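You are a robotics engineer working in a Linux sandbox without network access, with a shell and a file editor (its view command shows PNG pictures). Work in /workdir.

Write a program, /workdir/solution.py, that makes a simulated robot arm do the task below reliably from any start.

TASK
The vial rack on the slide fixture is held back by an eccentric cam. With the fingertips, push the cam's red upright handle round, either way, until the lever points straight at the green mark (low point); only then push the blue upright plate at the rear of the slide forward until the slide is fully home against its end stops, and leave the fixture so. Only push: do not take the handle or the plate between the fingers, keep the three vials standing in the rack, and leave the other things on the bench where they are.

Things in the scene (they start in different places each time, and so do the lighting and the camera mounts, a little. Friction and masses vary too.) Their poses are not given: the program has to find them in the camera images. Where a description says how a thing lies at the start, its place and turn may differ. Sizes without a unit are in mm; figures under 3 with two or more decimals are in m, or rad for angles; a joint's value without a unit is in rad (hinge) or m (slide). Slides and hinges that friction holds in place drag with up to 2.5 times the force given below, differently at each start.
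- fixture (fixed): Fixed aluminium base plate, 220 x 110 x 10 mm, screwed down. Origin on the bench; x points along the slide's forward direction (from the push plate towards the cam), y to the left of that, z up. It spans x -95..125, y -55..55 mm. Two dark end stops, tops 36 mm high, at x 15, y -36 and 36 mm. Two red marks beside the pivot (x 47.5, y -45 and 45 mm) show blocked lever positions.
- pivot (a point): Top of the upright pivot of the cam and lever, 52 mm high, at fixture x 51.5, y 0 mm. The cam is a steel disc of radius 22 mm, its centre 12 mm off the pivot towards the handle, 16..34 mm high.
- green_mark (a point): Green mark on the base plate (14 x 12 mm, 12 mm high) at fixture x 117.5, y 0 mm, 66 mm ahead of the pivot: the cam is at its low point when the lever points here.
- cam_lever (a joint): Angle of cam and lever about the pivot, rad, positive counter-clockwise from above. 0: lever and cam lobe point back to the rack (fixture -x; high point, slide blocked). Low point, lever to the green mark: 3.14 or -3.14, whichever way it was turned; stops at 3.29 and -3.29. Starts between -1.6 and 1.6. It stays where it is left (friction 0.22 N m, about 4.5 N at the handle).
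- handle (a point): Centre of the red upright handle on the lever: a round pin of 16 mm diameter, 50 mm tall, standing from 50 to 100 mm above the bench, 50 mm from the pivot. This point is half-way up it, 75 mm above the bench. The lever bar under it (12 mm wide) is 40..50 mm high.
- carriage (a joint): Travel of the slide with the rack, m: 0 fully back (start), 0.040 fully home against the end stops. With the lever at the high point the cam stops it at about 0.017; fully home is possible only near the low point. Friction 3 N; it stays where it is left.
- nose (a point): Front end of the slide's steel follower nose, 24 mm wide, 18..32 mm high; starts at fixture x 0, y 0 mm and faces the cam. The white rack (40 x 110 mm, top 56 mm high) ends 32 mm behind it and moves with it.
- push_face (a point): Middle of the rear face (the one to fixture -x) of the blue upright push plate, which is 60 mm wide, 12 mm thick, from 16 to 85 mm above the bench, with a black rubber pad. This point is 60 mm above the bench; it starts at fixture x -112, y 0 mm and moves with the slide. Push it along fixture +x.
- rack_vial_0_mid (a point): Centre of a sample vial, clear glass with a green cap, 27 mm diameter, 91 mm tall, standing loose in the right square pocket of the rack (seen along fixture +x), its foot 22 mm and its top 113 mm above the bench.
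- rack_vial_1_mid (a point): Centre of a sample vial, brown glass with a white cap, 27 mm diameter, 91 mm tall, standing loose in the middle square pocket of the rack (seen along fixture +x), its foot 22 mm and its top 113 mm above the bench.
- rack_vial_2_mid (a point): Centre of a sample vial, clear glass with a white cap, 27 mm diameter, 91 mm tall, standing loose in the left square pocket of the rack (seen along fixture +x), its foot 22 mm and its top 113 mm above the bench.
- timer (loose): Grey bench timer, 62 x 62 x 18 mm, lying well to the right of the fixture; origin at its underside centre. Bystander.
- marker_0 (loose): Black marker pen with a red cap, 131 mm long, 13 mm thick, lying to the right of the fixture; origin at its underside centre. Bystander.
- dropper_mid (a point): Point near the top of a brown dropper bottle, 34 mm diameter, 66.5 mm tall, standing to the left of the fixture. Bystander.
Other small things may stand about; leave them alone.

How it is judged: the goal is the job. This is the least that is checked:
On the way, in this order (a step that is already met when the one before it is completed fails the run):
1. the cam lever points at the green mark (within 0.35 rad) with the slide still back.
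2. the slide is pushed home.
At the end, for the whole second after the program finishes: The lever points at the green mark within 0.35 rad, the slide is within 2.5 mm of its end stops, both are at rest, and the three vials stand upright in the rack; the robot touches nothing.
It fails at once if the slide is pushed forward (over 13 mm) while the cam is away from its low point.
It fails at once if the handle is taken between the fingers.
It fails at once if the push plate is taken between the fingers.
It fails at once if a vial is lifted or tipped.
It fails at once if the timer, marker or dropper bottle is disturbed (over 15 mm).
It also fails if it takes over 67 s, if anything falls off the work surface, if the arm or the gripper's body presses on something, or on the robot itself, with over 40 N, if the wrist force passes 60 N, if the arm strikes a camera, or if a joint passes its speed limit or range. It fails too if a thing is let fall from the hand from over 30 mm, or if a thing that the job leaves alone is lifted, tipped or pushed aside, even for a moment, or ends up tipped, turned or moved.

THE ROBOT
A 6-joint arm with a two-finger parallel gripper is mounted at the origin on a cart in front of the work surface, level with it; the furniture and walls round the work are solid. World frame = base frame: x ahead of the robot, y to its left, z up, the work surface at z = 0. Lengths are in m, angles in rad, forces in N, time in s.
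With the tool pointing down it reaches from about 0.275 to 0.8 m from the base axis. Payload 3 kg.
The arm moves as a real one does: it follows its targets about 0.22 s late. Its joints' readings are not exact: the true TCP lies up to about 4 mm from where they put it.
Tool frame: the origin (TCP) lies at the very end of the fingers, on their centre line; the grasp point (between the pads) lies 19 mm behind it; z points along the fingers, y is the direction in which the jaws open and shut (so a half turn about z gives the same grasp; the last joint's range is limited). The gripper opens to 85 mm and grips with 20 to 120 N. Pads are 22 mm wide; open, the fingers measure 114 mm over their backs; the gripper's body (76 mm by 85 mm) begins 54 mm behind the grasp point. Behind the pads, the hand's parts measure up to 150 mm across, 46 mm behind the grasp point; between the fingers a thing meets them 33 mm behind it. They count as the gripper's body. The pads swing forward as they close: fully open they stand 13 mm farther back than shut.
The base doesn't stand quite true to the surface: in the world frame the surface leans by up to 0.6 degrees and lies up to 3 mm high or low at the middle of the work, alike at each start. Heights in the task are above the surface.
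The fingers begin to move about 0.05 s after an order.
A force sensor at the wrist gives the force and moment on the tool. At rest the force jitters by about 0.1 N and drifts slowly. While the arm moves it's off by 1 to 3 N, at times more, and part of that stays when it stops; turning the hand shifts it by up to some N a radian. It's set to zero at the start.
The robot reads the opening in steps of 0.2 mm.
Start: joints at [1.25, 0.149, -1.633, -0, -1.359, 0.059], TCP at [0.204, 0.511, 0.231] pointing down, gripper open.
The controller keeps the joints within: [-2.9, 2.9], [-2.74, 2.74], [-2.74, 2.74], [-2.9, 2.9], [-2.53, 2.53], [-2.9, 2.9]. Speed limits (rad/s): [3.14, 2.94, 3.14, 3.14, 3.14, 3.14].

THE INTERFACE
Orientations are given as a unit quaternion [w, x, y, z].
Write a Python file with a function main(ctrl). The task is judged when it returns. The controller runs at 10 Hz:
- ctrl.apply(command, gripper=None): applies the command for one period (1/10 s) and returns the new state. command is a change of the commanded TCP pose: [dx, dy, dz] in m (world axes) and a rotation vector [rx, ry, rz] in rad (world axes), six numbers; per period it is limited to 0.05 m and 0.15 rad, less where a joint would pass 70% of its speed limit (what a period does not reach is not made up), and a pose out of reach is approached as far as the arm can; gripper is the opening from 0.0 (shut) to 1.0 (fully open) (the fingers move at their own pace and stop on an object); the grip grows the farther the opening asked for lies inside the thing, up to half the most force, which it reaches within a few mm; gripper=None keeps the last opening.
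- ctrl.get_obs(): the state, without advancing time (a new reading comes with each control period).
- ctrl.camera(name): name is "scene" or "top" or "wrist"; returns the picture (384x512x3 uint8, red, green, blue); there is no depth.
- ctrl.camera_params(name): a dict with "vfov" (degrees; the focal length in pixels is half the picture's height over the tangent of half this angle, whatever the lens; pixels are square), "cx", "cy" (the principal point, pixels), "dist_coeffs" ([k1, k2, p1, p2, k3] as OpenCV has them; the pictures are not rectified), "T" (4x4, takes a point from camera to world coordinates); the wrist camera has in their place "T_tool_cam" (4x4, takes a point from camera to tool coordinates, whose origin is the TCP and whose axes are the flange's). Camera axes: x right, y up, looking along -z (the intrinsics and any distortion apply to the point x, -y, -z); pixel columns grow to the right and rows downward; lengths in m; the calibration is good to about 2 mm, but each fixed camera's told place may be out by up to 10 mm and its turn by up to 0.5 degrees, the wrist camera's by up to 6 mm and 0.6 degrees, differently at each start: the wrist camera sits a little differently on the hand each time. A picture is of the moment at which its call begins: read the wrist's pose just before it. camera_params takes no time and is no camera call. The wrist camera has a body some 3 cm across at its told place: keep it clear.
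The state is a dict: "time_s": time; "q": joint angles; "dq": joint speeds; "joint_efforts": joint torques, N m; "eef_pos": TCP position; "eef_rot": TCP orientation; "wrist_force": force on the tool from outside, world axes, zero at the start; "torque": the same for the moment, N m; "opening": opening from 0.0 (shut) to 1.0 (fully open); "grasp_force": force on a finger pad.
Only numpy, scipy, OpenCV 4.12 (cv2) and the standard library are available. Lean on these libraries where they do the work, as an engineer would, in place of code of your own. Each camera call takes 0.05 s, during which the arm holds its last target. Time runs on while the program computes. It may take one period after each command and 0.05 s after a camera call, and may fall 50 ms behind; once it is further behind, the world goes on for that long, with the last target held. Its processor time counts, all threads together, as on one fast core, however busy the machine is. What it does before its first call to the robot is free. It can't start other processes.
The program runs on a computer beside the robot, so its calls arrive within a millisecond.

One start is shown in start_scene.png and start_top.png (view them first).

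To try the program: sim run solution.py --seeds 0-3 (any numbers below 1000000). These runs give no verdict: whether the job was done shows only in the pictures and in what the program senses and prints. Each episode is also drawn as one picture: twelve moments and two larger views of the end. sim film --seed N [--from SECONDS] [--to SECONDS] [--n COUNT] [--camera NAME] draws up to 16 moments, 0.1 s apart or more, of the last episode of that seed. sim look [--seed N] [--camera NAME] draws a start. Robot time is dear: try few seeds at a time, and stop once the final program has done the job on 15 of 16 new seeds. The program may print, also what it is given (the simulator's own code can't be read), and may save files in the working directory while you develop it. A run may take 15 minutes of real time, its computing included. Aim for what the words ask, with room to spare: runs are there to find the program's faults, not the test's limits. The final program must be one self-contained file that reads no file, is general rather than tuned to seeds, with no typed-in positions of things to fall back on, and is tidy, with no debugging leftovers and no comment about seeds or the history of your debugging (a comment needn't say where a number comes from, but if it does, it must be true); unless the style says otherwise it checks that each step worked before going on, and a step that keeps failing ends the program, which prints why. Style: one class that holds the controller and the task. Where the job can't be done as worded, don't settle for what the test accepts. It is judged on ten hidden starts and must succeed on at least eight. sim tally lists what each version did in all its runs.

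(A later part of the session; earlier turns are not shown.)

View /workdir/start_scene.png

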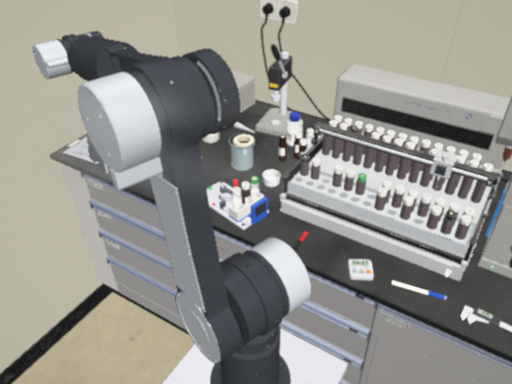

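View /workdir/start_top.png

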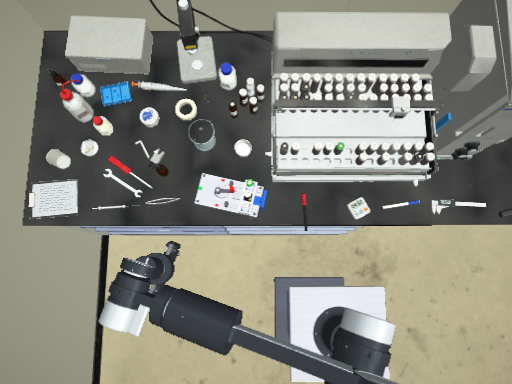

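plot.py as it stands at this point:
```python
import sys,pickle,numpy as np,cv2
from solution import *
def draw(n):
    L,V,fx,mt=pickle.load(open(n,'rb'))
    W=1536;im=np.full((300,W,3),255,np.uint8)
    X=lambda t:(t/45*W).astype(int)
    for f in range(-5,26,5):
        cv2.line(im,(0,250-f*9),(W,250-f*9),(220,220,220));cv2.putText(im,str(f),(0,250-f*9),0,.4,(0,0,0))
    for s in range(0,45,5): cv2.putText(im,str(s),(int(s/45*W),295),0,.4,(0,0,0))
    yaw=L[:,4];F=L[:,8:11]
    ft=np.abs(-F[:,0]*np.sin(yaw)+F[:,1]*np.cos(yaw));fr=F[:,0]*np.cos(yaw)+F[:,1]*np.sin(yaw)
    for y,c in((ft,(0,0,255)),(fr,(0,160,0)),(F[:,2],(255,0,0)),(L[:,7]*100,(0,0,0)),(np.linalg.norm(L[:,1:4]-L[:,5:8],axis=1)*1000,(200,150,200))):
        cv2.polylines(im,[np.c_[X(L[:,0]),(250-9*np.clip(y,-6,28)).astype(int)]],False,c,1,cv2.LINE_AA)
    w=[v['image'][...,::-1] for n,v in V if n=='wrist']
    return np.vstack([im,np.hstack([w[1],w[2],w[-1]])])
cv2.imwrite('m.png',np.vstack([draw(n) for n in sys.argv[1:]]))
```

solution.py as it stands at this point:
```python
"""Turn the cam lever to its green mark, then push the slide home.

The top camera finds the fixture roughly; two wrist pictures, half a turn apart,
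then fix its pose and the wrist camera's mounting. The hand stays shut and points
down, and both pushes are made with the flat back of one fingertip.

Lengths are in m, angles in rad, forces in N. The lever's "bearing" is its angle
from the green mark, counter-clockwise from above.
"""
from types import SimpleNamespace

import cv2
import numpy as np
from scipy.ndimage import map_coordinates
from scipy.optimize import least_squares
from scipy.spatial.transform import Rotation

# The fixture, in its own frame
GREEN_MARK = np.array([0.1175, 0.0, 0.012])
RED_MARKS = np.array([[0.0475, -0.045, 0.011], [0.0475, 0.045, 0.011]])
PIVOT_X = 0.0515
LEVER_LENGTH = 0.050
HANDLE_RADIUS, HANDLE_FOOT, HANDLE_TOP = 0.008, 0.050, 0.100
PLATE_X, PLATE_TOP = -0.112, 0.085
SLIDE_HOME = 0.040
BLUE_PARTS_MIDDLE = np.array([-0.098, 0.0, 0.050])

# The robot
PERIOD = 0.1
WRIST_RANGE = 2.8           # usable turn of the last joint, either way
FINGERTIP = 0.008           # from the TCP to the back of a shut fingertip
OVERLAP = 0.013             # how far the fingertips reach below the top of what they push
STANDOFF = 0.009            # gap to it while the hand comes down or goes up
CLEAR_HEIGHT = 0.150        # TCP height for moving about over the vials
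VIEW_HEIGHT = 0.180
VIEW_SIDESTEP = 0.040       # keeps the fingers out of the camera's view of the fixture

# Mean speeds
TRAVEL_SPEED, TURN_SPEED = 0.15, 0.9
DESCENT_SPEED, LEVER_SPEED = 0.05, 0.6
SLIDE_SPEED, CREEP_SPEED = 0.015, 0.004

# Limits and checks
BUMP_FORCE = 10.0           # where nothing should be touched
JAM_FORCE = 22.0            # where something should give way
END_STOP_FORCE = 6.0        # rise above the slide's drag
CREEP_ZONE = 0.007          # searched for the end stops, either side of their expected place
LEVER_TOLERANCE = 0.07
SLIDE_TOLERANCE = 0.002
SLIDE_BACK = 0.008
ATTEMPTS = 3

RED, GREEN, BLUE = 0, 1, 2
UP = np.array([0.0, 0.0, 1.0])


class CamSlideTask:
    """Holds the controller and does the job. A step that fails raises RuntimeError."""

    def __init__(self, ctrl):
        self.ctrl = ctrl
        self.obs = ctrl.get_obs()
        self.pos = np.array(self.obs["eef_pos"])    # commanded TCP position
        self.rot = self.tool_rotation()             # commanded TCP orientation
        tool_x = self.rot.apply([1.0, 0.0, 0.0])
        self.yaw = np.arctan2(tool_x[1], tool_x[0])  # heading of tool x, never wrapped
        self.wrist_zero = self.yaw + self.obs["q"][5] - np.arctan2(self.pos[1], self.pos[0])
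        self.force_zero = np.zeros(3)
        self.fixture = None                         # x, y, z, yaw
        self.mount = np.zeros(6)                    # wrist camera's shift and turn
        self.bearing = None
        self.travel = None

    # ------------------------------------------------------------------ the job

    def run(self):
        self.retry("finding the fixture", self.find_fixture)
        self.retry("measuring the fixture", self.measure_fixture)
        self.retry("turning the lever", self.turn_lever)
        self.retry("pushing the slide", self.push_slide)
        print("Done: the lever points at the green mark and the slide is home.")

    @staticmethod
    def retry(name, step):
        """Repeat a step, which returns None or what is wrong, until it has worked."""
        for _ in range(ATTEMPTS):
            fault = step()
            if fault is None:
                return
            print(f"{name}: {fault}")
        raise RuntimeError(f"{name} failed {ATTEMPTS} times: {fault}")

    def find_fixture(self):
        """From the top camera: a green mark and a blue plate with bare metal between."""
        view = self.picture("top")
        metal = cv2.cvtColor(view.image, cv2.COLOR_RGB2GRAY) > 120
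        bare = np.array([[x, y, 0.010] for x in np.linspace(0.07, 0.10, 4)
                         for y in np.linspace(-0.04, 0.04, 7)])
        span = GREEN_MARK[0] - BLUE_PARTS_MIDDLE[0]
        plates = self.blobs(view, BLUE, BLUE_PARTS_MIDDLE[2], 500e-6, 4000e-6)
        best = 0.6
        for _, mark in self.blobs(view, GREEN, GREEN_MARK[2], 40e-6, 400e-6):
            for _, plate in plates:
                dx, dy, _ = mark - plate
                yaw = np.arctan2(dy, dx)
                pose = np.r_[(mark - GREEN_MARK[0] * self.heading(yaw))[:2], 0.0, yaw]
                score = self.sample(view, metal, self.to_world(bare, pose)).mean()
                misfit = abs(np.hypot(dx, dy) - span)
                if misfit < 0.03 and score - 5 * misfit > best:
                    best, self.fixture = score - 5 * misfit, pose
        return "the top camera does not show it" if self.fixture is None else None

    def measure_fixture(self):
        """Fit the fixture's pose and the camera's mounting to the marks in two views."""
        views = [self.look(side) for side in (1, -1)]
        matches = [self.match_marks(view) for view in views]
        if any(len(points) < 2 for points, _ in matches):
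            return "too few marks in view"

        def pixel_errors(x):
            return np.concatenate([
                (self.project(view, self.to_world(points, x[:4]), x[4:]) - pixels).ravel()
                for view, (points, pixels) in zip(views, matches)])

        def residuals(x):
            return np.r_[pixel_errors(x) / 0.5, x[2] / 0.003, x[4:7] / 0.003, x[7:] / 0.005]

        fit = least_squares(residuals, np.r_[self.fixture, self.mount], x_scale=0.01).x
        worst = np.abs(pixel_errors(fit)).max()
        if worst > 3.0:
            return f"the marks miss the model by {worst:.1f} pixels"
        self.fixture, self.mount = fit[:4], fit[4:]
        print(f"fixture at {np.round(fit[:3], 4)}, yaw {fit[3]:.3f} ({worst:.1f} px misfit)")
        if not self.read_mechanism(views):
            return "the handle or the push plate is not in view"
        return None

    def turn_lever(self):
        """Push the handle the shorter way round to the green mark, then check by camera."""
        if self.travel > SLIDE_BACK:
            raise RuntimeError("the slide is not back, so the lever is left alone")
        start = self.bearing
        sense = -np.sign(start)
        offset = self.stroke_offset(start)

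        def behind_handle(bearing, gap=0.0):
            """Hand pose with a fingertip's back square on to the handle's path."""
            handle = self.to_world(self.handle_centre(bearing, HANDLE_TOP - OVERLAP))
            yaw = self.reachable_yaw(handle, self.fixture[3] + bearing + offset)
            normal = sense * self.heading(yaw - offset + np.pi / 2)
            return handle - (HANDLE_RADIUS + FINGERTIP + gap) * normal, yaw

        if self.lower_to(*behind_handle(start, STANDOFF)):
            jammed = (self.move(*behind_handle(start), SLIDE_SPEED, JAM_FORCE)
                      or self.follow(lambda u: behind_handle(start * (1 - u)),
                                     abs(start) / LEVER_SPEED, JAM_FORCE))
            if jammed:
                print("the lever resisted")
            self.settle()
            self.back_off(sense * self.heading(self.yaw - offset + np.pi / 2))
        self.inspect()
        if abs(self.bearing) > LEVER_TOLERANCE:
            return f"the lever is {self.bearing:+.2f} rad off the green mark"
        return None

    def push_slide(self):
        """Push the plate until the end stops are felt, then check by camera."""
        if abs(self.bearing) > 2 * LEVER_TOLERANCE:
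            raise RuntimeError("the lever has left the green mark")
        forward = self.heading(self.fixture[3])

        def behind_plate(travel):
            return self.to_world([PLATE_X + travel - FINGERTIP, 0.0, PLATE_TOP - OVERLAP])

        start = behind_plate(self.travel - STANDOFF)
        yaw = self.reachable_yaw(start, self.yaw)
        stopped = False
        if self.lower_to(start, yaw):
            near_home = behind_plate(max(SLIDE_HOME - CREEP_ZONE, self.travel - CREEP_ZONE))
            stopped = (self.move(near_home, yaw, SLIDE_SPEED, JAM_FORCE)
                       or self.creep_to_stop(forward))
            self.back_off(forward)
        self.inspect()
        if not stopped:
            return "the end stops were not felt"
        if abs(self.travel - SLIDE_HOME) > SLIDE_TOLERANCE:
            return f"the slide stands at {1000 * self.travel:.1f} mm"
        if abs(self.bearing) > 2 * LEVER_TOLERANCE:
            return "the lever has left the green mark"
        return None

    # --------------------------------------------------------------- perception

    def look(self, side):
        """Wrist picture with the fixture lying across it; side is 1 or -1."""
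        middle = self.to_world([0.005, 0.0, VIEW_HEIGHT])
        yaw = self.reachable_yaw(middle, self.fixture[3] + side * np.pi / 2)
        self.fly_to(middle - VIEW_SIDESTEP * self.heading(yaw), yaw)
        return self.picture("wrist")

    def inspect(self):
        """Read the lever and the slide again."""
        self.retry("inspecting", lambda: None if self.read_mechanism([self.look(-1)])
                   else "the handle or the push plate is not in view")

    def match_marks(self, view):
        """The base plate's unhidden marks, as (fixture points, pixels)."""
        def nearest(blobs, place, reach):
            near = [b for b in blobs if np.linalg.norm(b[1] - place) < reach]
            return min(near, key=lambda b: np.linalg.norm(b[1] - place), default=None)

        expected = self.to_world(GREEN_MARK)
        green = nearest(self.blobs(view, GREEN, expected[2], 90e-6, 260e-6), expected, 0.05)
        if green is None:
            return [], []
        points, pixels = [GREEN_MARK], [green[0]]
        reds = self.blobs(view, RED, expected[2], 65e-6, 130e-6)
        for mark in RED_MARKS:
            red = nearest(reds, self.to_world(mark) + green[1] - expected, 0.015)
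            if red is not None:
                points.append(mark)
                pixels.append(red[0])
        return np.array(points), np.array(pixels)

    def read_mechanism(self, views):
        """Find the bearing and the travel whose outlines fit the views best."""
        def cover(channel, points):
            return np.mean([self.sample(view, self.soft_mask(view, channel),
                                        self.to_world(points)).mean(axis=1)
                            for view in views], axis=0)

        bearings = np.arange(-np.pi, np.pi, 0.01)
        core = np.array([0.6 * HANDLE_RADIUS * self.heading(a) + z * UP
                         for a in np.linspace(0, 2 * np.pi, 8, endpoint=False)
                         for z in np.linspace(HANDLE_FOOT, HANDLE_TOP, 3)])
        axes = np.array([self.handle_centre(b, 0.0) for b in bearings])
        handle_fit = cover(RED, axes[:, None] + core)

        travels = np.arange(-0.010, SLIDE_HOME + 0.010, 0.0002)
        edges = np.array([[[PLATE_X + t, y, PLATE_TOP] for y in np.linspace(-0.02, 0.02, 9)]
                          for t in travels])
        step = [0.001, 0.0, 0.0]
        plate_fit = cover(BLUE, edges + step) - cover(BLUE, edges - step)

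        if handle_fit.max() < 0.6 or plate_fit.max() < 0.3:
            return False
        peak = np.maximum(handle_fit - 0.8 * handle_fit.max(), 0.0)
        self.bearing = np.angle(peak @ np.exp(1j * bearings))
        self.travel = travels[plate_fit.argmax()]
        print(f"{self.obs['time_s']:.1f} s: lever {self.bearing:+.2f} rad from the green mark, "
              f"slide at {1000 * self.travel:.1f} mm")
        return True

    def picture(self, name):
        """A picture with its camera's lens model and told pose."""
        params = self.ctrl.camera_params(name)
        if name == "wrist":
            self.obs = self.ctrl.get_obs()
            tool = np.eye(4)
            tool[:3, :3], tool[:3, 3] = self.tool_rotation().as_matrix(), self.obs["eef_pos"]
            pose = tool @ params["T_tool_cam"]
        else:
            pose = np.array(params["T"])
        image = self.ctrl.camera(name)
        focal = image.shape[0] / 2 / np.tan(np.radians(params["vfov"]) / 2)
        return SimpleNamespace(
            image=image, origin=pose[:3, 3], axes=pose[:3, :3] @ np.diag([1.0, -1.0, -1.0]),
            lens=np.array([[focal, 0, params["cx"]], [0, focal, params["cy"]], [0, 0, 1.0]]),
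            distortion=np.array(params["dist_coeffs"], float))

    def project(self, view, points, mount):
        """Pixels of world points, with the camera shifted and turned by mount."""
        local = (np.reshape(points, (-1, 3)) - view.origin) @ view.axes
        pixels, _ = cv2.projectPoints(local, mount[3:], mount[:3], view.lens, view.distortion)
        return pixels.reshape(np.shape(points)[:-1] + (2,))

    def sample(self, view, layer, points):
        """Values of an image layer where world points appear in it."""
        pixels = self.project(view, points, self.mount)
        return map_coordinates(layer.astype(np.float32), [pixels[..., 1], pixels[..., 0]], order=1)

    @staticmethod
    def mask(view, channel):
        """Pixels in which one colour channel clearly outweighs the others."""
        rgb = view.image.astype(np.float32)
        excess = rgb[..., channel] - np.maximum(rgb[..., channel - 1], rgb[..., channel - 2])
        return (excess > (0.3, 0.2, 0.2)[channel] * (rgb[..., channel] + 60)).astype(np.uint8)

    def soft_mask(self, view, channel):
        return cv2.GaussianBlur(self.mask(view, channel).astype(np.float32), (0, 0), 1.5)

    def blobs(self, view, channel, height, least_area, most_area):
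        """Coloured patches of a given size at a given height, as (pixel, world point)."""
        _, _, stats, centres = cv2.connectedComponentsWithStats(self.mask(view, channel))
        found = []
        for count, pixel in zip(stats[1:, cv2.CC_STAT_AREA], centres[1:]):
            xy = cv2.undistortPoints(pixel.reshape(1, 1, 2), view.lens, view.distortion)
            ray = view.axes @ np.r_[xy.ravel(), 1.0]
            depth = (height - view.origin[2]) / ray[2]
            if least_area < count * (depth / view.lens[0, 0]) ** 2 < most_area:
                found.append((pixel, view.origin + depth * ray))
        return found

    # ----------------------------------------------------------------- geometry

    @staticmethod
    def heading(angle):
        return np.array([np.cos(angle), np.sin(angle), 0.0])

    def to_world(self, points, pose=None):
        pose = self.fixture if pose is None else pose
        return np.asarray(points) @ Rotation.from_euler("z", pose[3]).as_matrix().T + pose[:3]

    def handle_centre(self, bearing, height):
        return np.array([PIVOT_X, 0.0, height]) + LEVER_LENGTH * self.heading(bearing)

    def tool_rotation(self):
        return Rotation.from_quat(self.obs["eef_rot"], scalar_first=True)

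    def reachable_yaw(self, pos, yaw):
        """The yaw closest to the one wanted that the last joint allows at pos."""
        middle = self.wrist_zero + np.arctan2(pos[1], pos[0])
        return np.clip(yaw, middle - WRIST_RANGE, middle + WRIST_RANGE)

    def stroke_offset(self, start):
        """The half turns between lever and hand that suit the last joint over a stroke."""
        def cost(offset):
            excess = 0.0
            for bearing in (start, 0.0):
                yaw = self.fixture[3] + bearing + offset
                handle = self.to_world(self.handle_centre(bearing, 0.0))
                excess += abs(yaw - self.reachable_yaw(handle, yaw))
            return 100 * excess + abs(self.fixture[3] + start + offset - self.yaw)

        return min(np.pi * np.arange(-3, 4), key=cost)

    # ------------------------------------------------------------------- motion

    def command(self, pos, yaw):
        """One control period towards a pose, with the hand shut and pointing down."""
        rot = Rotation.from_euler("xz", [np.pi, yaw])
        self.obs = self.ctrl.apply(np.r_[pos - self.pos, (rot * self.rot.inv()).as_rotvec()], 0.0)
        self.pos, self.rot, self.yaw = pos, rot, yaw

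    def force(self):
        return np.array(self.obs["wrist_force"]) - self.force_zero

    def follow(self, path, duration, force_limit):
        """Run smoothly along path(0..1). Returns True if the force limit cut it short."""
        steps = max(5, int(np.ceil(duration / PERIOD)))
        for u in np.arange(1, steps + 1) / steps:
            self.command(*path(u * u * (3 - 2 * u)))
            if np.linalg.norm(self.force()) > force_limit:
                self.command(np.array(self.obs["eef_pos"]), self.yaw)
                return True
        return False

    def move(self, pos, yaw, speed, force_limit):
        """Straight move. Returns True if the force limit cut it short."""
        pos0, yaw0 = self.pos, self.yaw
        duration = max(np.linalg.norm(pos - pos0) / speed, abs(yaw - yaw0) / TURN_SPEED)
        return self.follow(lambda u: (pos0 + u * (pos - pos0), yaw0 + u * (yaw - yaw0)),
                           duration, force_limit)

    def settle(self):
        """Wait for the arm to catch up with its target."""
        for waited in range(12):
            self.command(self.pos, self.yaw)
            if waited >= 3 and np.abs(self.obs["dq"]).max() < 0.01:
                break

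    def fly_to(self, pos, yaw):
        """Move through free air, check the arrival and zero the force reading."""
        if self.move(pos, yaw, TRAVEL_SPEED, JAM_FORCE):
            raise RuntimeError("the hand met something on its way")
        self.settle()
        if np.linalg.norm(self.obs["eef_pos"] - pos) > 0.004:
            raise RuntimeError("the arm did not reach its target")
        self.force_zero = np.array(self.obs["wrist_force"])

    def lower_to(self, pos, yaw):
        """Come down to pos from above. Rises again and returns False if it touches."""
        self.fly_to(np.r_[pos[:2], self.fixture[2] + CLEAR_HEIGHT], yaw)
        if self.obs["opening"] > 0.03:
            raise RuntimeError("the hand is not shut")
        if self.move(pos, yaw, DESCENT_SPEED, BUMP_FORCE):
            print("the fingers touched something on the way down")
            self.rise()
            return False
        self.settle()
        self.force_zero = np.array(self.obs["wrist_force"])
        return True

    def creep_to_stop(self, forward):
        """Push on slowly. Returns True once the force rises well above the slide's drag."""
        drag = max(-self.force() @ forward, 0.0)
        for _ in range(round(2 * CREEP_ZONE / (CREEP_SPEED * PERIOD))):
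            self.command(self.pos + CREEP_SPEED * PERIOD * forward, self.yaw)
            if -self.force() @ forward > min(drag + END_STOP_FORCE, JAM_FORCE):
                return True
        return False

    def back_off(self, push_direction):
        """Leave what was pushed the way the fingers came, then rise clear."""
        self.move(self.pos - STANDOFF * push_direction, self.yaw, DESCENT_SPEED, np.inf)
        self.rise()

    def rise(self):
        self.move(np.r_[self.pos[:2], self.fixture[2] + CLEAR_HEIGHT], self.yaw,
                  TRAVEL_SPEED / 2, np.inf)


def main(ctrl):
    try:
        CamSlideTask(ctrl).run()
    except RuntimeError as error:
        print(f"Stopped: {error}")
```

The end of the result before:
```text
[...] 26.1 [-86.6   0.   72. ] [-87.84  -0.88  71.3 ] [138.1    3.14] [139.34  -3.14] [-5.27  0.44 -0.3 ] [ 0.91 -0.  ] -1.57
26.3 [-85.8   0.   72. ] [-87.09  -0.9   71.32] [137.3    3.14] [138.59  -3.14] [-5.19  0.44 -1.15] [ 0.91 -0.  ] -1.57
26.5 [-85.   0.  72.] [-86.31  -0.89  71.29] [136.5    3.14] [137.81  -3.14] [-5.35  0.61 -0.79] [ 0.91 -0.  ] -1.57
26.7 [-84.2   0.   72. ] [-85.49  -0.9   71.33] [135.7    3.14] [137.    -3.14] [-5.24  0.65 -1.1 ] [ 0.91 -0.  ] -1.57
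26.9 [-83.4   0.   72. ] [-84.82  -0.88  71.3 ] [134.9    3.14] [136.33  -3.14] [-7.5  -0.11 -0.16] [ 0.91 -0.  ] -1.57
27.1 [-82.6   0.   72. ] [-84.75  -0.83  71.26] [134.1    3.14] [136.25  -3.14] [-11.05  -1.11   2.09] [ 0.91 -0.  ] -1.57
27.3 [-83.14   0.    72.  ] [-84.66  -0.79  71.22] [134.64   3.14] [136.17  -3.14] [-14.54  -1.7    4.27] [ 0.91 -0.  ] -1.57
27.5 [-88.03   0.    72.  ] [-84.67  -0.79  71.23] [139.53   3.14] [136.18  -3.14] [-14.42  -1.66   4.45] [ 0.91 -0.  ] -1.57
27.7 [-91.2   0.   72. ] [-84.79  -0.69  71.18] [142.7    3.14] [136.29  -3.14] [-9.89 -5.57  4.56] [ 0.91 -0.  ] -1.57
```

```bash
cd /workdir; python3 - <<'E'
s=open('solution.py').read()
def rep(a,b):
    global s
    assert s.count(a)==1,a
    s=s.replace(a,b)
rep("FINGERTIP = 0.008 ","FINGERTIP = 0.013 ")
rep("STANDOFF = 0.009 ","STANDOFF = 0.008 ")
rep("JAM_FORCE = 22.0 ","JAM_FORCE = 30.0 ")
rep("END_STOP_FORCE = 6.0        # rise above the slide's drag","END_STOP_FORCE = 12.0       # well above the slide's greatest drag")
rep("CREEP_ZONE = 0.007 ","CREEP_ZONE = 0.005 ")
rep("LEVER_TOLERANCE = 0.07","CREEP_TIME = 7.0\nLEVER_TOLERANCE = 0.08")
rep('''            jammed = (self.move(*behind_handle(start), SLIDE_SPEED, JAM_FORCE)
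                      or self.follow(lambda u: behind_handle(start * (1 - u)),
                                     abs(start) / LEVER_SPEED, JAM_FORCE))
            if jammed:
                print("the lever resisted")
            self.settle()
            self.back_off(sense * self.heading(self.yaw - offset + np.pi / 2))
''','''            jammed = (self.move(*behind_handle(start), PUSH_SPEED, JAM_FORCE)
                      or self.follow(lambda u: behind_handle(start * (1 - u)),
                                     abs(start) / LEVER_SPEED, JAM_FORCE))
            onward = sense * self.heading(self.yaw - offset + np.pi / 2)
            if jammed or self.creep_to(behind_handle(0.0)[0], onward, JAM_FORCE):
                print("the lever resisted")
            self.back_off(onward)
''')
rep("SLIDE_SPEED, CREEP_SPEED","PUSH_SPEED, CREEP_SPEED")
rep('''            near_home = behind_plate(max(SLIDE_HOME - CREEP_ZONE, self.travel - CREEP_ZONE))
            stopped = (self.move(near_home, yaw, SLIDE_SPEED, JAM_FORCE)
                       or self.creep_to_stop(forward))
''','''            stopped = (self.move(behind_plate(SLIDE_HOME - CREEP_ZONE), yaw, PUSH_SPEED, JAM_FORCE)
                       or self.creep_to(behind_plate(SLIDE_HOME + CREEP_ZONE), forward,
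                                        END_STOP_FORCE))
''')
rep("if abs(self.travel - SLIDE_HOME) > SLIDE_TOLERANCE:","if self.travel < SLIDE_HOME - SLIDE_TOLERANCE:")
rep("SLIDE_TOLERANCE = 0.002","SLIDE_TOLERANCE = 0.0015")
a=s.index("    def creep_to_stop"); b=s.index("    def rise")
s=s[:a]+'''    def creep_to(self, goal, direction, force_limit):
        """Push on slowly until the measured TCP is level with goal: the arm yields under load.

        Returns True if the force against the push passed the limit first.
        """
        for _ in range(round(CREEP_TIME / PERIOD)):
            if -self.force() @ direction > force_limit:
                return True
            if (goal - self.obs["eef_pos"]) @ direction < 0.0005:
                break
            self.command(self.pos + CREEP_SPEED * PERIOD * direction, self.yaw)
        return False

    def back_off(self, push_direction):
        """Leave what was pushed the way the fingers came, then rise clear."""
        self.move(self.obs["eef_pos"] - STANDOFF * push_direction, self.yaw, DESCENT_SPEED, np.inf)
        self.settle()
        self.rise()

'''+s[b:]
rep('''        print(f"fixture at {np.round(fit[:3], 4)}, yaw {fit[3]:.3f} ({worst:.1f} px misfit)")''',
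'''        print("fixture at ({:.4f}, {:.4f}, {:.4f}), yaw {:.3f}".format(*self.fixture),
              f"({worst:.1f} px misfit)")''')
open('solution.py','w').write(s)
E
cat solution.py hook.py > dev.py; sim run dev.py --seeds 1-4
```

```text
seed 1: ran (33.95 s)
  peaks (forces smoothed over 0.04 s; joint_speed as a share of its limit): {'wrist_N': 14.87, 'joint_speed': 0.51}
  printed:
    fixture at (0.4499, 0.3510, 0.0001), yaw 1.479 (0.3 px misfit)
    6.9 s: lever +2.53 rad from the green mark, slide at 0.6 mm
    20.8 s: lever +0.01 rad from the green mark, slide at 0.8 mm
    32.6 s: lever +0.01 rad from the green mark, slide at 40.8 mm
    Done: the lever points at the green mark and the slide is home.
    mount [-3.4  1.6  0.3 -1.7 -3.4 -0.6]
    d/r_1.4793.pkl
seed 2: ran (36.25 s)
  peaks (forces smoothed over 0.04 s; joint_speed as a share of its limit): {'wrist_N': 19.62, 'joint_speed': 0.44}
  printed:
    fixture at (0.4407, 0.3391, -0.0001), yaw 1.001 (0.2 px misfit)
    6.9 s: lever -2.83 rad from the green mark, slide at 1.4 mm
    22.9 s: lever -0.01 rad from the green mark, slide at 1.4 mm
    34.9 s: lever -0.01 rad from the green mark, slide at 41.2 mm
    Done: the lever points at the green mark and the slide is home.
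    mount [ 1.4  2.6  0.9 -2.8  1.5  0.4]
    d/r_1.0013.pkl
seed 3: ran (32.65 s)
  peaks (forces smoothed over 0.04 s; joint_speed as a share of its limit): {'wrist_N': 15.35, 'joint_speed': 0.45}
  printed:
    fixture at (0.4508, 0.3574, 0.0010), yaw 1.274 (0.2 px misfit)
    6.9 s: lever +1.84 rad from the green mark, slide at 0.8 mm
    19.6 s: lever +0.01 rad from the green mark, slide at 0.8 mm
    31.3 s: lever +0.01 rad from the green mark, slide at 40.6 mm
    Done: the lever points at the green mark and the slide is home.
    mount [-0.1 -0.4 -1.1  0.1 -1.6 -0.5]
    d/r_1.2743.pkl
seed 4: ran (36.05 s)
  peaks (forces smoothed over 0.04 s; joint_speed as a share of its limit): {'wrist_N': 17.54, 'joint_speed': 0.44}
  printed:
    fixture at (0.4665, 0.3517, -0.0022), yaw 1.007 (0.3 px misfit)
    6.9 s: lever -2.81 rad from the green mark, slide at 1.0 mm
    22.9 s: lever +0.01 rad from the green mark, slide at 1.0 mm
    34.7 s: lever +0.01 rad from the green mark, slide at 40.8 mm
    Done: the lever points at the green mark and the slide is home.
    mount [-0.3 -1.6  1.8  0.8 -1.1 -0.3]
    d/r_1.0074.pkl
seed 1 drawn, picture: /workdir/pics/film_8_1.png
seed 2 drawn, picture: /workdir/pics/film_8_2.png
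seed 3 drawn, picture: /workdir/pics/film_8_3.png
seed 4 drawn, picture: /workdir/pics/film_8_4.png
4 run
```

```bash
cd /workdir; python3 plot.py d/r_1.4793.pkl d/r_1.0013.pkl d/r_1.0074.pkl; sim film --seed 1 --from 22 --to 31 --n 8 --camera scene;  sim film --seed 1 --from 9.5 --to 30 --n 16 --camera wrist
```

View /workdir/m.png

```text
picture: /workdir/pics/part_2_1.png
picture: /workdir/pics/part_3_1.png
```

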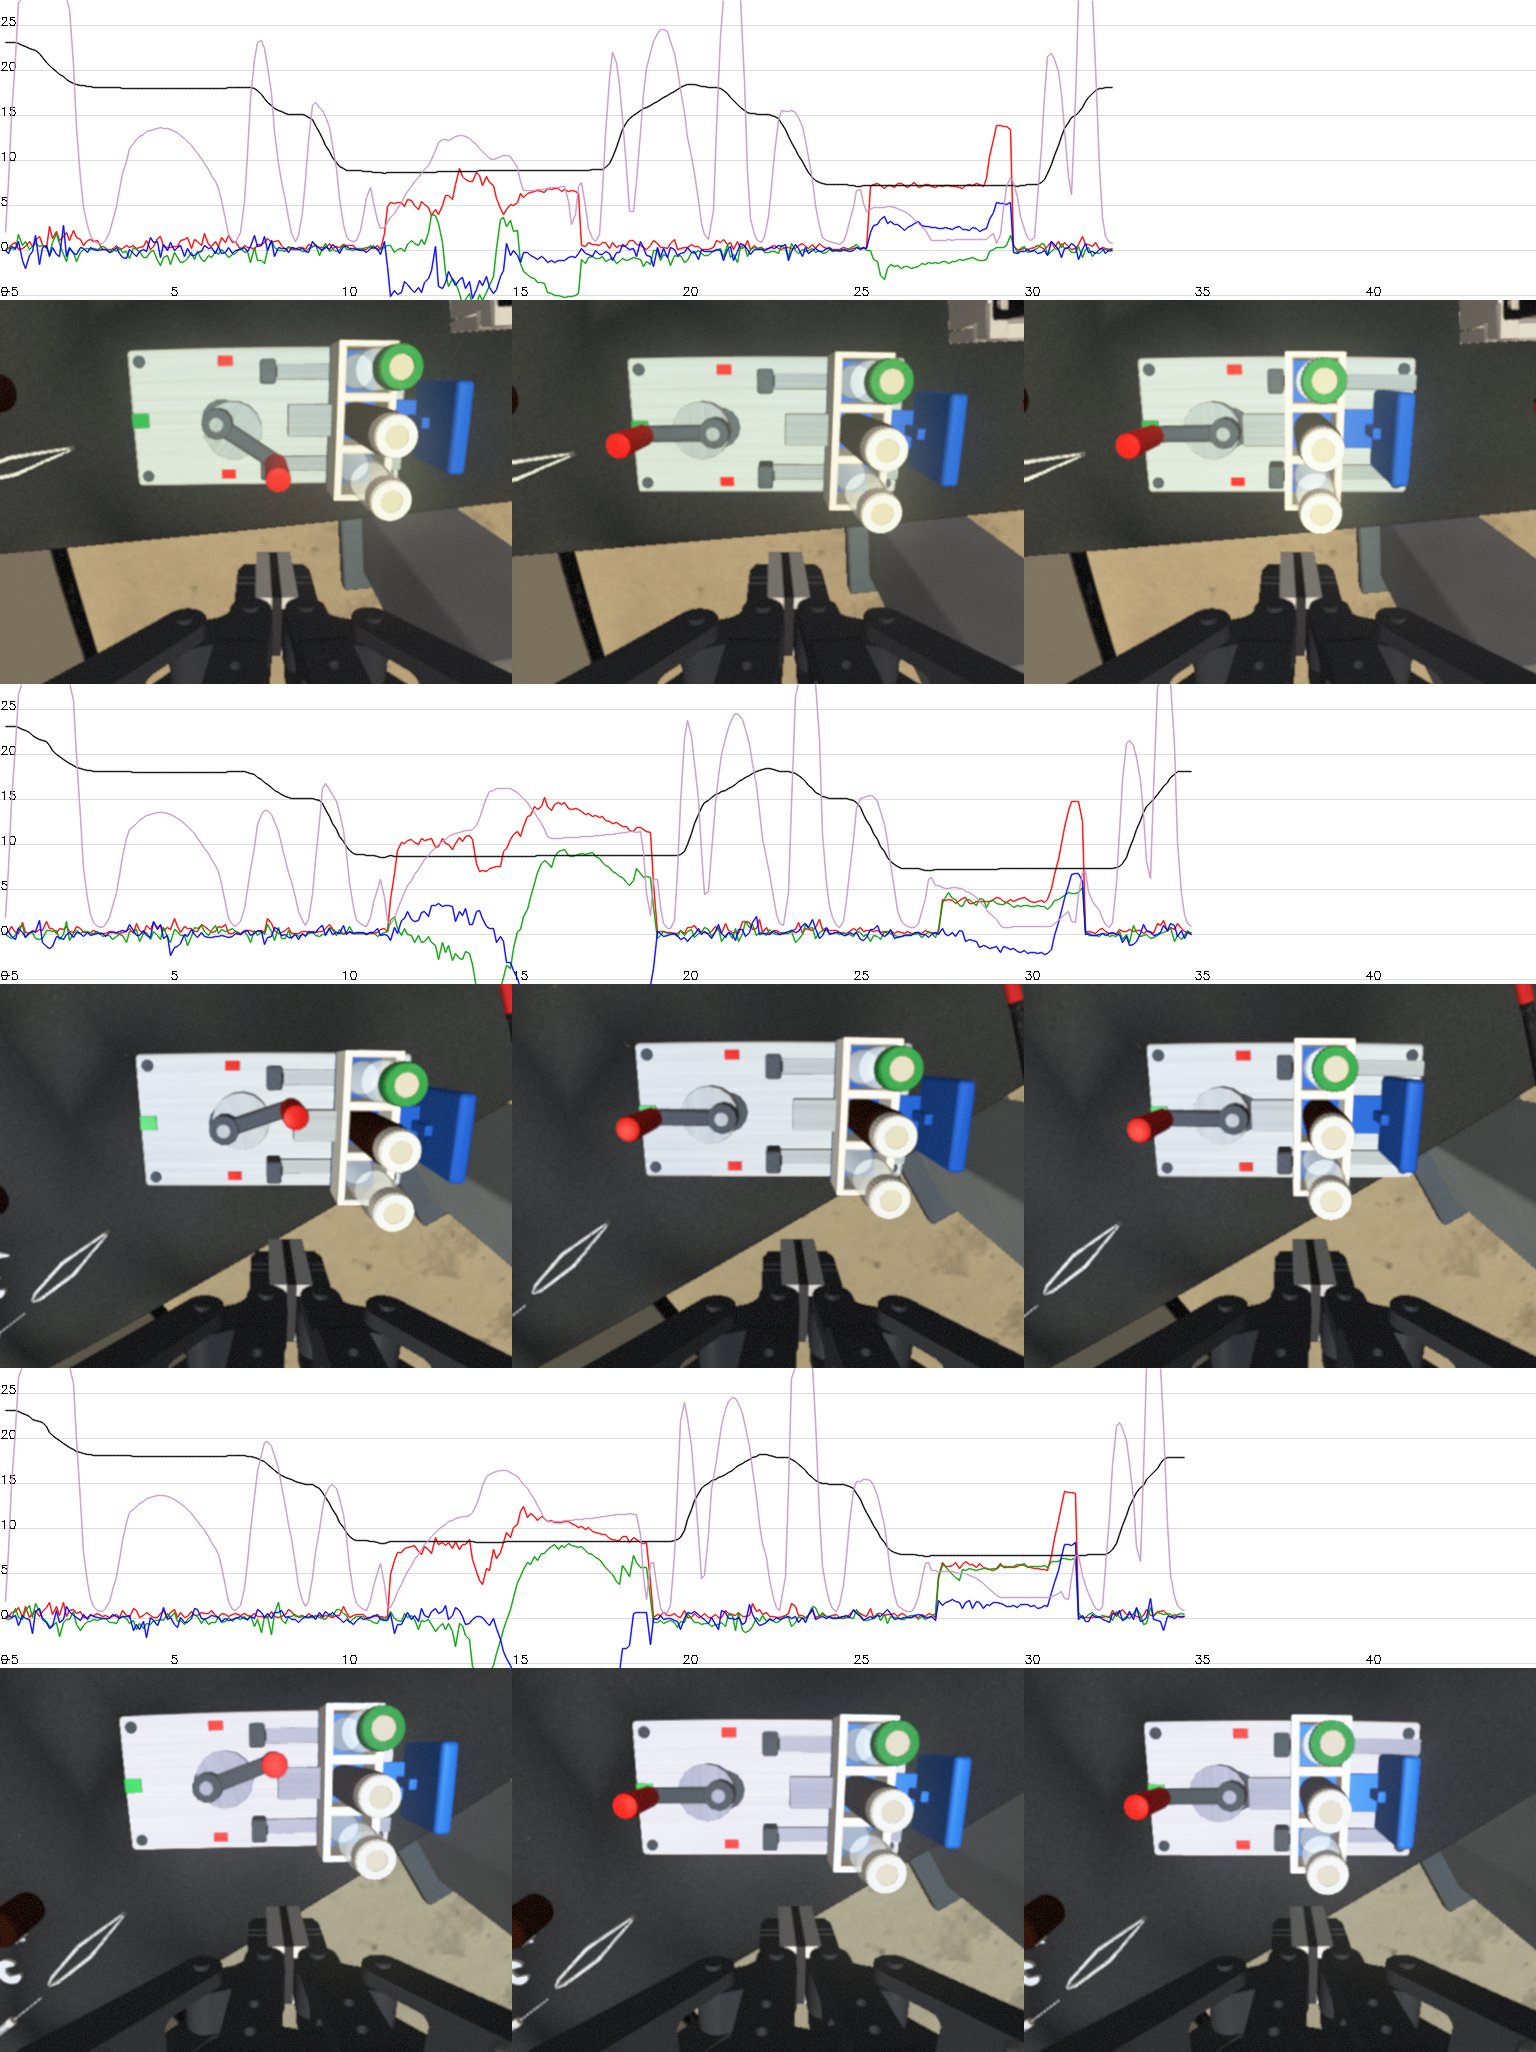

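View /workdir/pics/part_2_1.png

View /workdir/pics/part_3_1.png

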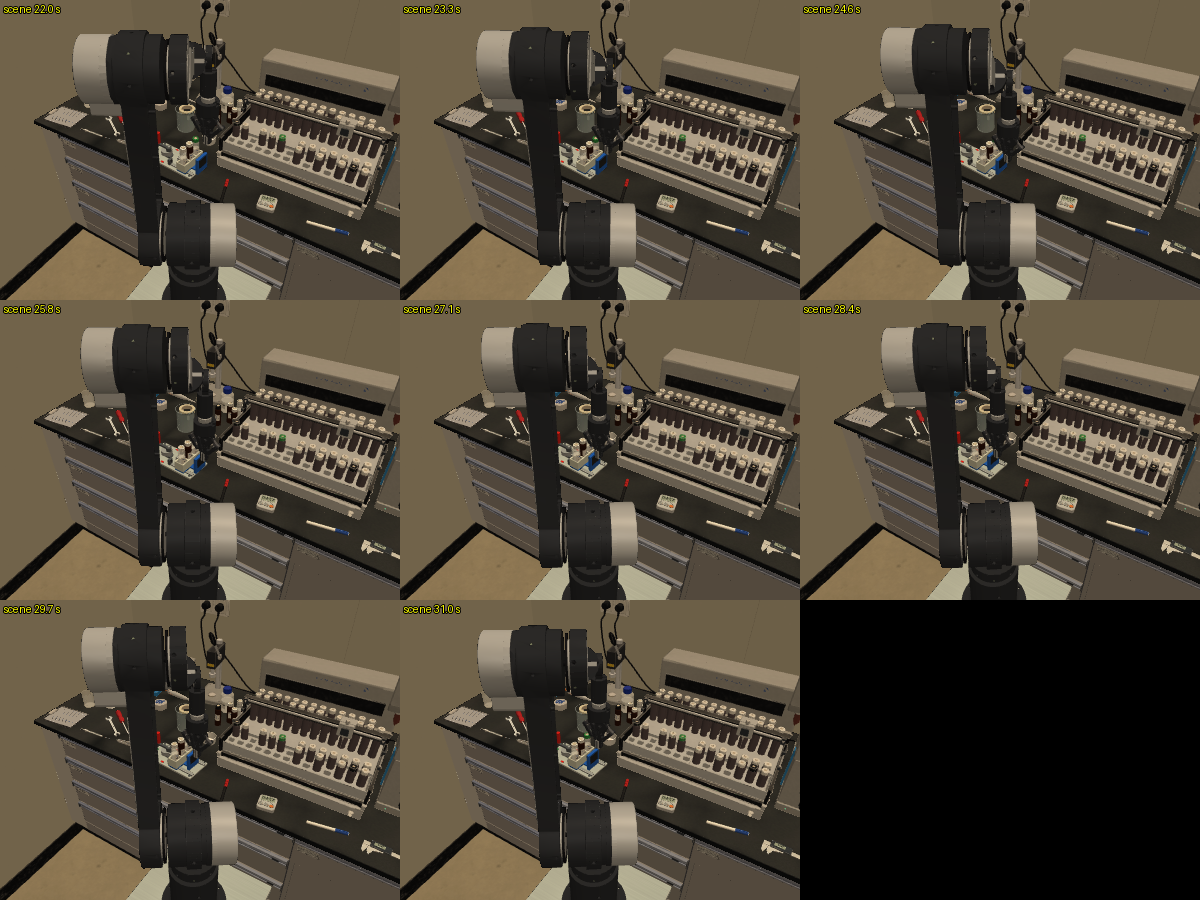

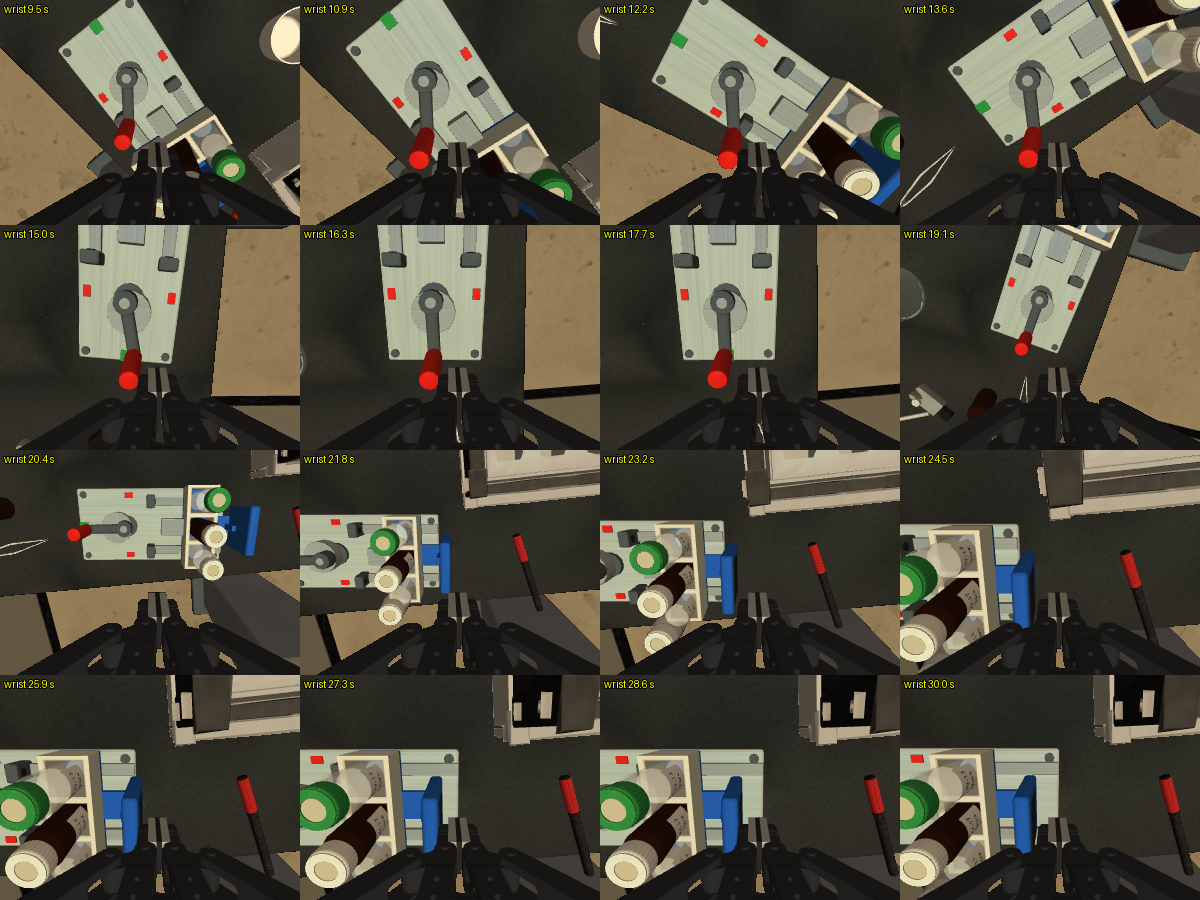

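```bash
cd /workdir; mkdir -p tops; for s in $(seq 10 49); do p=$(sim look --seed $s --camera top | awk '{print $2}'); mv $p tops/$s.png; done
cat > t3.py <<'E'
import pickle,numpy as np,cv2
from solution import *
d=pickle.load(open('d/p1.pkl','rb')); p0=pickle.load(open('d/p0.pkl','rb'))
class C:
    def get_obs(s): return d[0][0]
    def camera(s,n): return s.im
    def camera_params(s,n): return p0[n][1]
cr=[]
for s in range(10,50):
    c=C();c.im=cv2.imread(f'tops/{s}.png')[...,::-1].copy();t=CamSlideTask(c)
    r=t.find_fixture();v=t.picture('top')
    if r: print(s,r);continue
    h=t.blobs(v,0,0.09,150e-6,900e-6);pv=t.to_world([PIVOT_X,0,0.09]);h=min(h,key=lambda b:np.linalg.norm(b[1]-pv))[1]-pv
    g=t.blobs(v,1,.012,40e-6,400e-6);b=t.blobs(v,2,.05,500e-6,4000e-6)
    gray=cv2.cvtColor(c.im,cv2.COLOR_RGB2GRAY)
    mis=min(np.linalg.norm((x[1]-t.to_world(BLUE_PARTS_MIDDLE))[:2]) for x in b)
    print(s,np.round(t.fixture,3),'theta %.2f'%np.angle(-np.exp(1j*(np.arctan2(h[1],h[0])-t.fixture[3]))),len(g),len(b),'mis %.4f'%mis,t.sample(v,gray,t.to_world([[.09,.03,.01]])))
    cr.append(cv2.putText(cv2.resize(c.im[130:250,170:320,::-1],None,fx=1.3,fy=1.3),str(s),(2,14),0,.5,(0,255,255)))
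cv2.imwrite('m.png',np.vstack([np.hstack(cr[i:i+8]) for i in range(0,len(cr)//8*8,8)]))
E
python3 t3.py
```

View /workdir/m.png

```text
10 [0.479 0.384 0.    1.056] theta 0.00 3 4 mis 0.0025 [247.67493]
11 [0.432 0.361 0.    0.948] theta -1.11 2 5 mis 0.0006 [248.94751]
12 [0.459 0.397 0.    1.019] theta -0.47 2 5 mis 0.0031 [249.23499]
13 [0.524 0.371 0.    1.106] theta -1.31 2 4 mis 0.0002 [243.32239]
14 [0.451 0.387 0.    1.424] theta 0.44 2 4 mis 0.0005 [244.4714]
15 [0.499 0.357 0.    0.929] theta 0.20 3 4 mis 0.0054 [232.00143]
16 [0.463 0.348 0.    1.481] theta -1.32 2 4 mis 0.0023 [237.99232]
17 [0.482 0.349 0.    1.171] theta -0.89 2 6 mis 0.0021 [232.95041]
18 [0.489 0.364 0.    0.932] theta 1.47 2 3 mis 0.0045 [249.]
19 [0.486 0.384 0.    0.985] theta -0.61 2 4 mis 0.0054 [244.]
20 [0.503 0.381 0.    1.25 ] theta -0.31 3 4 mis 0.0005 [234.]
21 [0.475 0.367 0.    0.976] theta 0.38 3 4 mis 0.0035 [225.76808]
22 [0.468 0.373 0.    1.404] theta 0.68 2 4 mis 0.0024 [240.32715]
23 [0.477 0.384 0.    1.191] theta -0.79 3 5 mis 0.0006 [251.52792]
24 [0.519 0.365 0.    1.223] theta 0.15 2 4 mis 0.0003 [241.27756]
25 [0.461 0.346 0.    1.132] theta -1.48 2 4 mis 0.0020 [226.0919]
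26 [0.458 0.381 0.    1.32 ] theta 1.22 3 4 mis 0.0035 [239.25438]
27 [0.507 0.396 0.    1.102] theta 1.30 2 4 mis 0.0020 [240.]
28 [0.484 0.396 0.    1.054] theta -1.36 3 5 mis 0.0009 [246.57104]
29 [0.428 0.36  0.    1.093] theta -1.18 2 4 mis 0.0029 [247.54282]
30 [0.482 0.374 0.    1.183] theta -0.16 2 4 mis 0.0029 [236.]
31 [0.5   0.375 0.    1.29 ] theta 0.55 3 4 mis 0.0025 [228.42174]
32 [0.448 0.38  0.    1.128] theta 0.55 2 4 mis 0.0006 [243.21277]
33 [0.477 0.38  0.    0.986] theta 0.27 2 5 mis 0.0024 [238.13318]
34 [0.456 0.388 0.    1.33 ] theta -0.08 3 4 mis 0.0004 [242.66309]
35 [0.452 0.365 0.    1.385] theta -0.89 2 5 mis 0.0003 [240.]
36 [0.444 0.345 0.    1.126] theta 0.58 3 4 mis 0.0023 [237.]
37 [0.469 0.373 0.    1.32 ] theta -0.58 2 4 mis 0.0009 [246.49902]
38 [0.451 0.345 0.    1.199] theta 1.38 3 4 mis 0.0005 [229.03752]
39 [0.499 0.361 0.    1.125] theta 0.21 2 4 mis 0.0024 [240.59377]
40 [0.48  0.324 0.    0.84 ] theta 0.57 3 4 mis 0.0000 [238.]
41 [0.459 0.379 0.    1.292] theta 0.21 3 4 mis 0.0019 [253.]
42 [0.509 0.385 0.    1.27 ] theta -1.26 3 4 mis 0.0060 [237.67523]
43 [0.459 0.324 0.    1.425] theta 0.24 2 6 mis 0.0005 [245.40128]
44 [0.449 0.369 0.    1.113] theta -0.90 2 4 mis 0.0023 [223.89977]
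45 [0.434 0.362 0.    1.424] theta 0.02 2 6 mis 0.0020 [248.28918]
46 [0.495 0.325 0.    1.306] theta 1.36 2 4 mis 0.0009 [247.13731]
47 [0.484 0.365 0.    1.53 ] theta 1.11 2 5 mis 0.0019 [246.20374]
48 [0.443 0.338 0.    1.352] theta 0.47 2 5 mis 0.0025 [241.05666]
49 [0.492 0.361 0.    1.256] theta 0.46 3 4 mis 0.0002 [244.04906]
```

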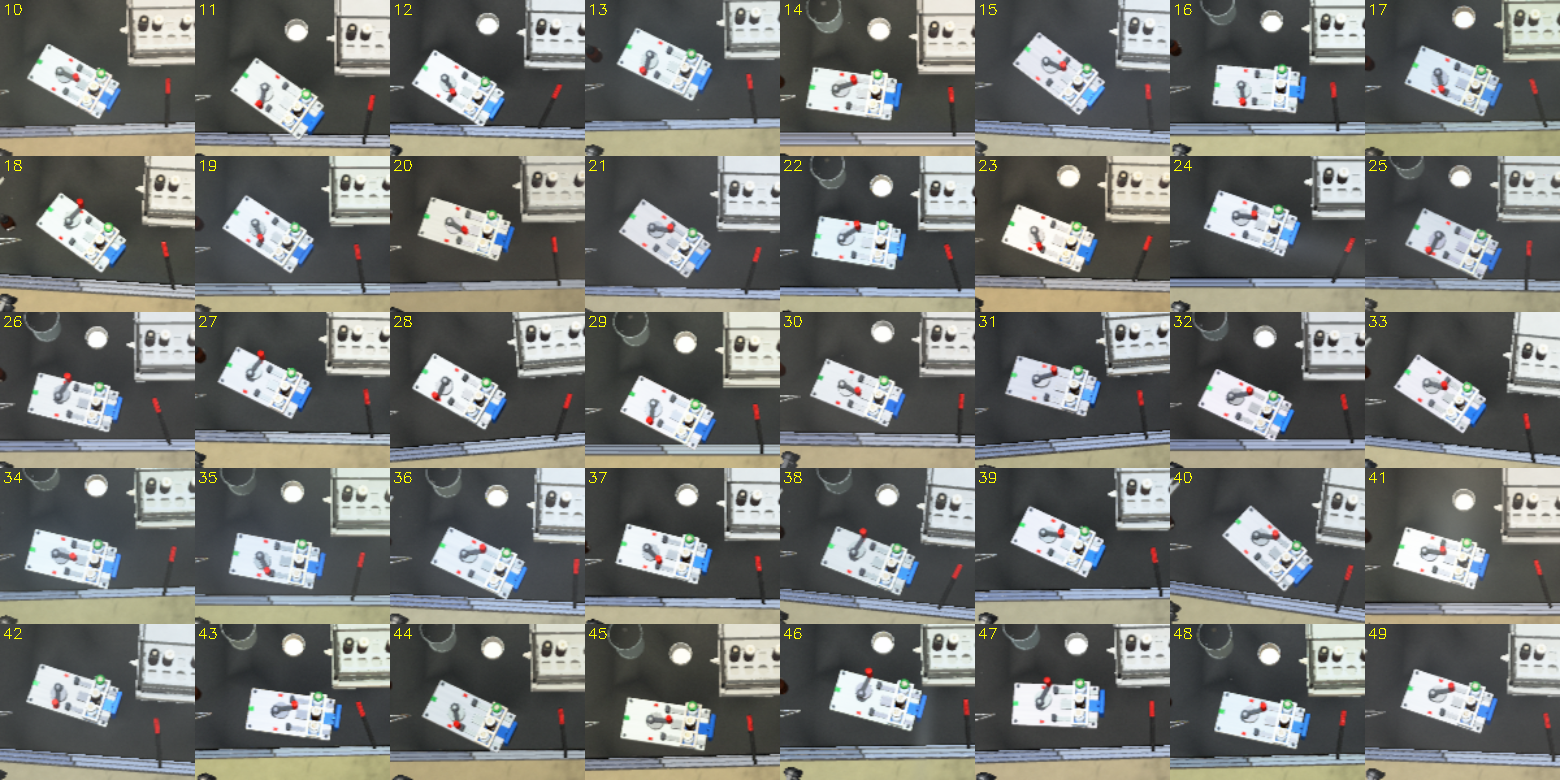

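```bash
cd /workdir; sim run dev.py --seeds 10,18,25,47
```

```text
seed 10: ran (36.65 s)
  peaks (forces smoothed over 0.04 s; joint_speed as a share of its limit): {'wrist_N': 17.49, 'joint_speed': 0.44}
  printed:
    fixture at (0.4616, 0.3515, -0.0014), yaw 1.041 (0.3 px misfit)
    7.0 s: lever -3.11 rad from the green mark, slide at 1.0 mm
    23.8 s: lever +0.01 rad from the green mark, slide at 1.0 mm
    35.3 s: lever +0.01 rad from the green mark, slide at 40.8 mm
    Done: the lever points at the green mark and the slide is home.
    mount [-3.4  1.7  1.9 -2.1 -4.3 -0.9]
    d/r_1.0414.pkl
seed 18: ran (31.95 s)
  peaks (forces smoothed over 0.04 s; joint_speed as a share of its limit): {'wrist_N': 17.43, 'joint_speed': 0.44}
  printed:
    fixture at (0.4675, 0.3646, 0.0020), yaw 0.998 (0.1 px misfit)
    7.0 s: lever -1.63 rad from the green mark, slide at 0.8 mm
    18.9 s: lever -0.03 rad from the green mark, slide at 1.2 mm
    30.6 s: lever -0.03 rad from the green mark, slide at 40.8 mm
    Done: the lever points at the green mark and the slide is home.
    mount [ 0.9  2.5 -1.4 -2.1  0.9  0.2]
    d/r_0.9983.pkl
seed 25: ran (31.75 s)
  peaks (forces smoothed over 0.04 s; joint_speed as a share of its limit): {'wrist_N': 15.68, 'joint_speed': 0.44}
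  printed:
    fixture at (0.4359, 0.3209, 0.0005), yaw 1.162 (0.3 px misfit)
    6.9 s: lever +1.54 rad from the green mark, slide at 1.2 mm
    18.9 s: lever +0.01 rad from the green mark, slide at 1.2 mm
    30.4 s: lever +0.01 rad from the green mark, slide at 40.8 mm
    Done: the lever points at the green mark and the slide is home.
    mount [-3.7  1.  -0.3 -0.5 -4.2 -0.9]
    d/r_1.1620.pkl
seed 47: ran (32.25 s)
  peaks (forces smoothed over 0.04 s; joint_speed as a share of its limit): {'wrist_N': 14.66, 'joint_speed': 0.49}
  printed:
    fixture at (0.4629, 0.3616, -0.0017), yaw 1.507 (0.4 px misfit)
    7.0 s: lever -2.00 rad from the green mark, slide at 1.0 mm
    19.2 s: lever +0.00 rad from the green mark, slide at 1.2 mm
    30.9 s: lever +0.00 rad from the green mark, slide at 41.4 mm
    Done: the lever points at the green mark and the slide is home.
    mount [ 0.6 -2.4  1.1  0.9  1.2  0.3]
    d/r_1.5067.pkl
seed 10 drawn, picture: /workdir/pics/film_12_10.png
seed 18 drawn, picture: /workdir/pics/film_12_18.png
seed 25 drawn, picture: /workdir/pics/film_12_25.png
seed 47 drawn, picture: /workdir/pics/film_12_47.png
4 run
```

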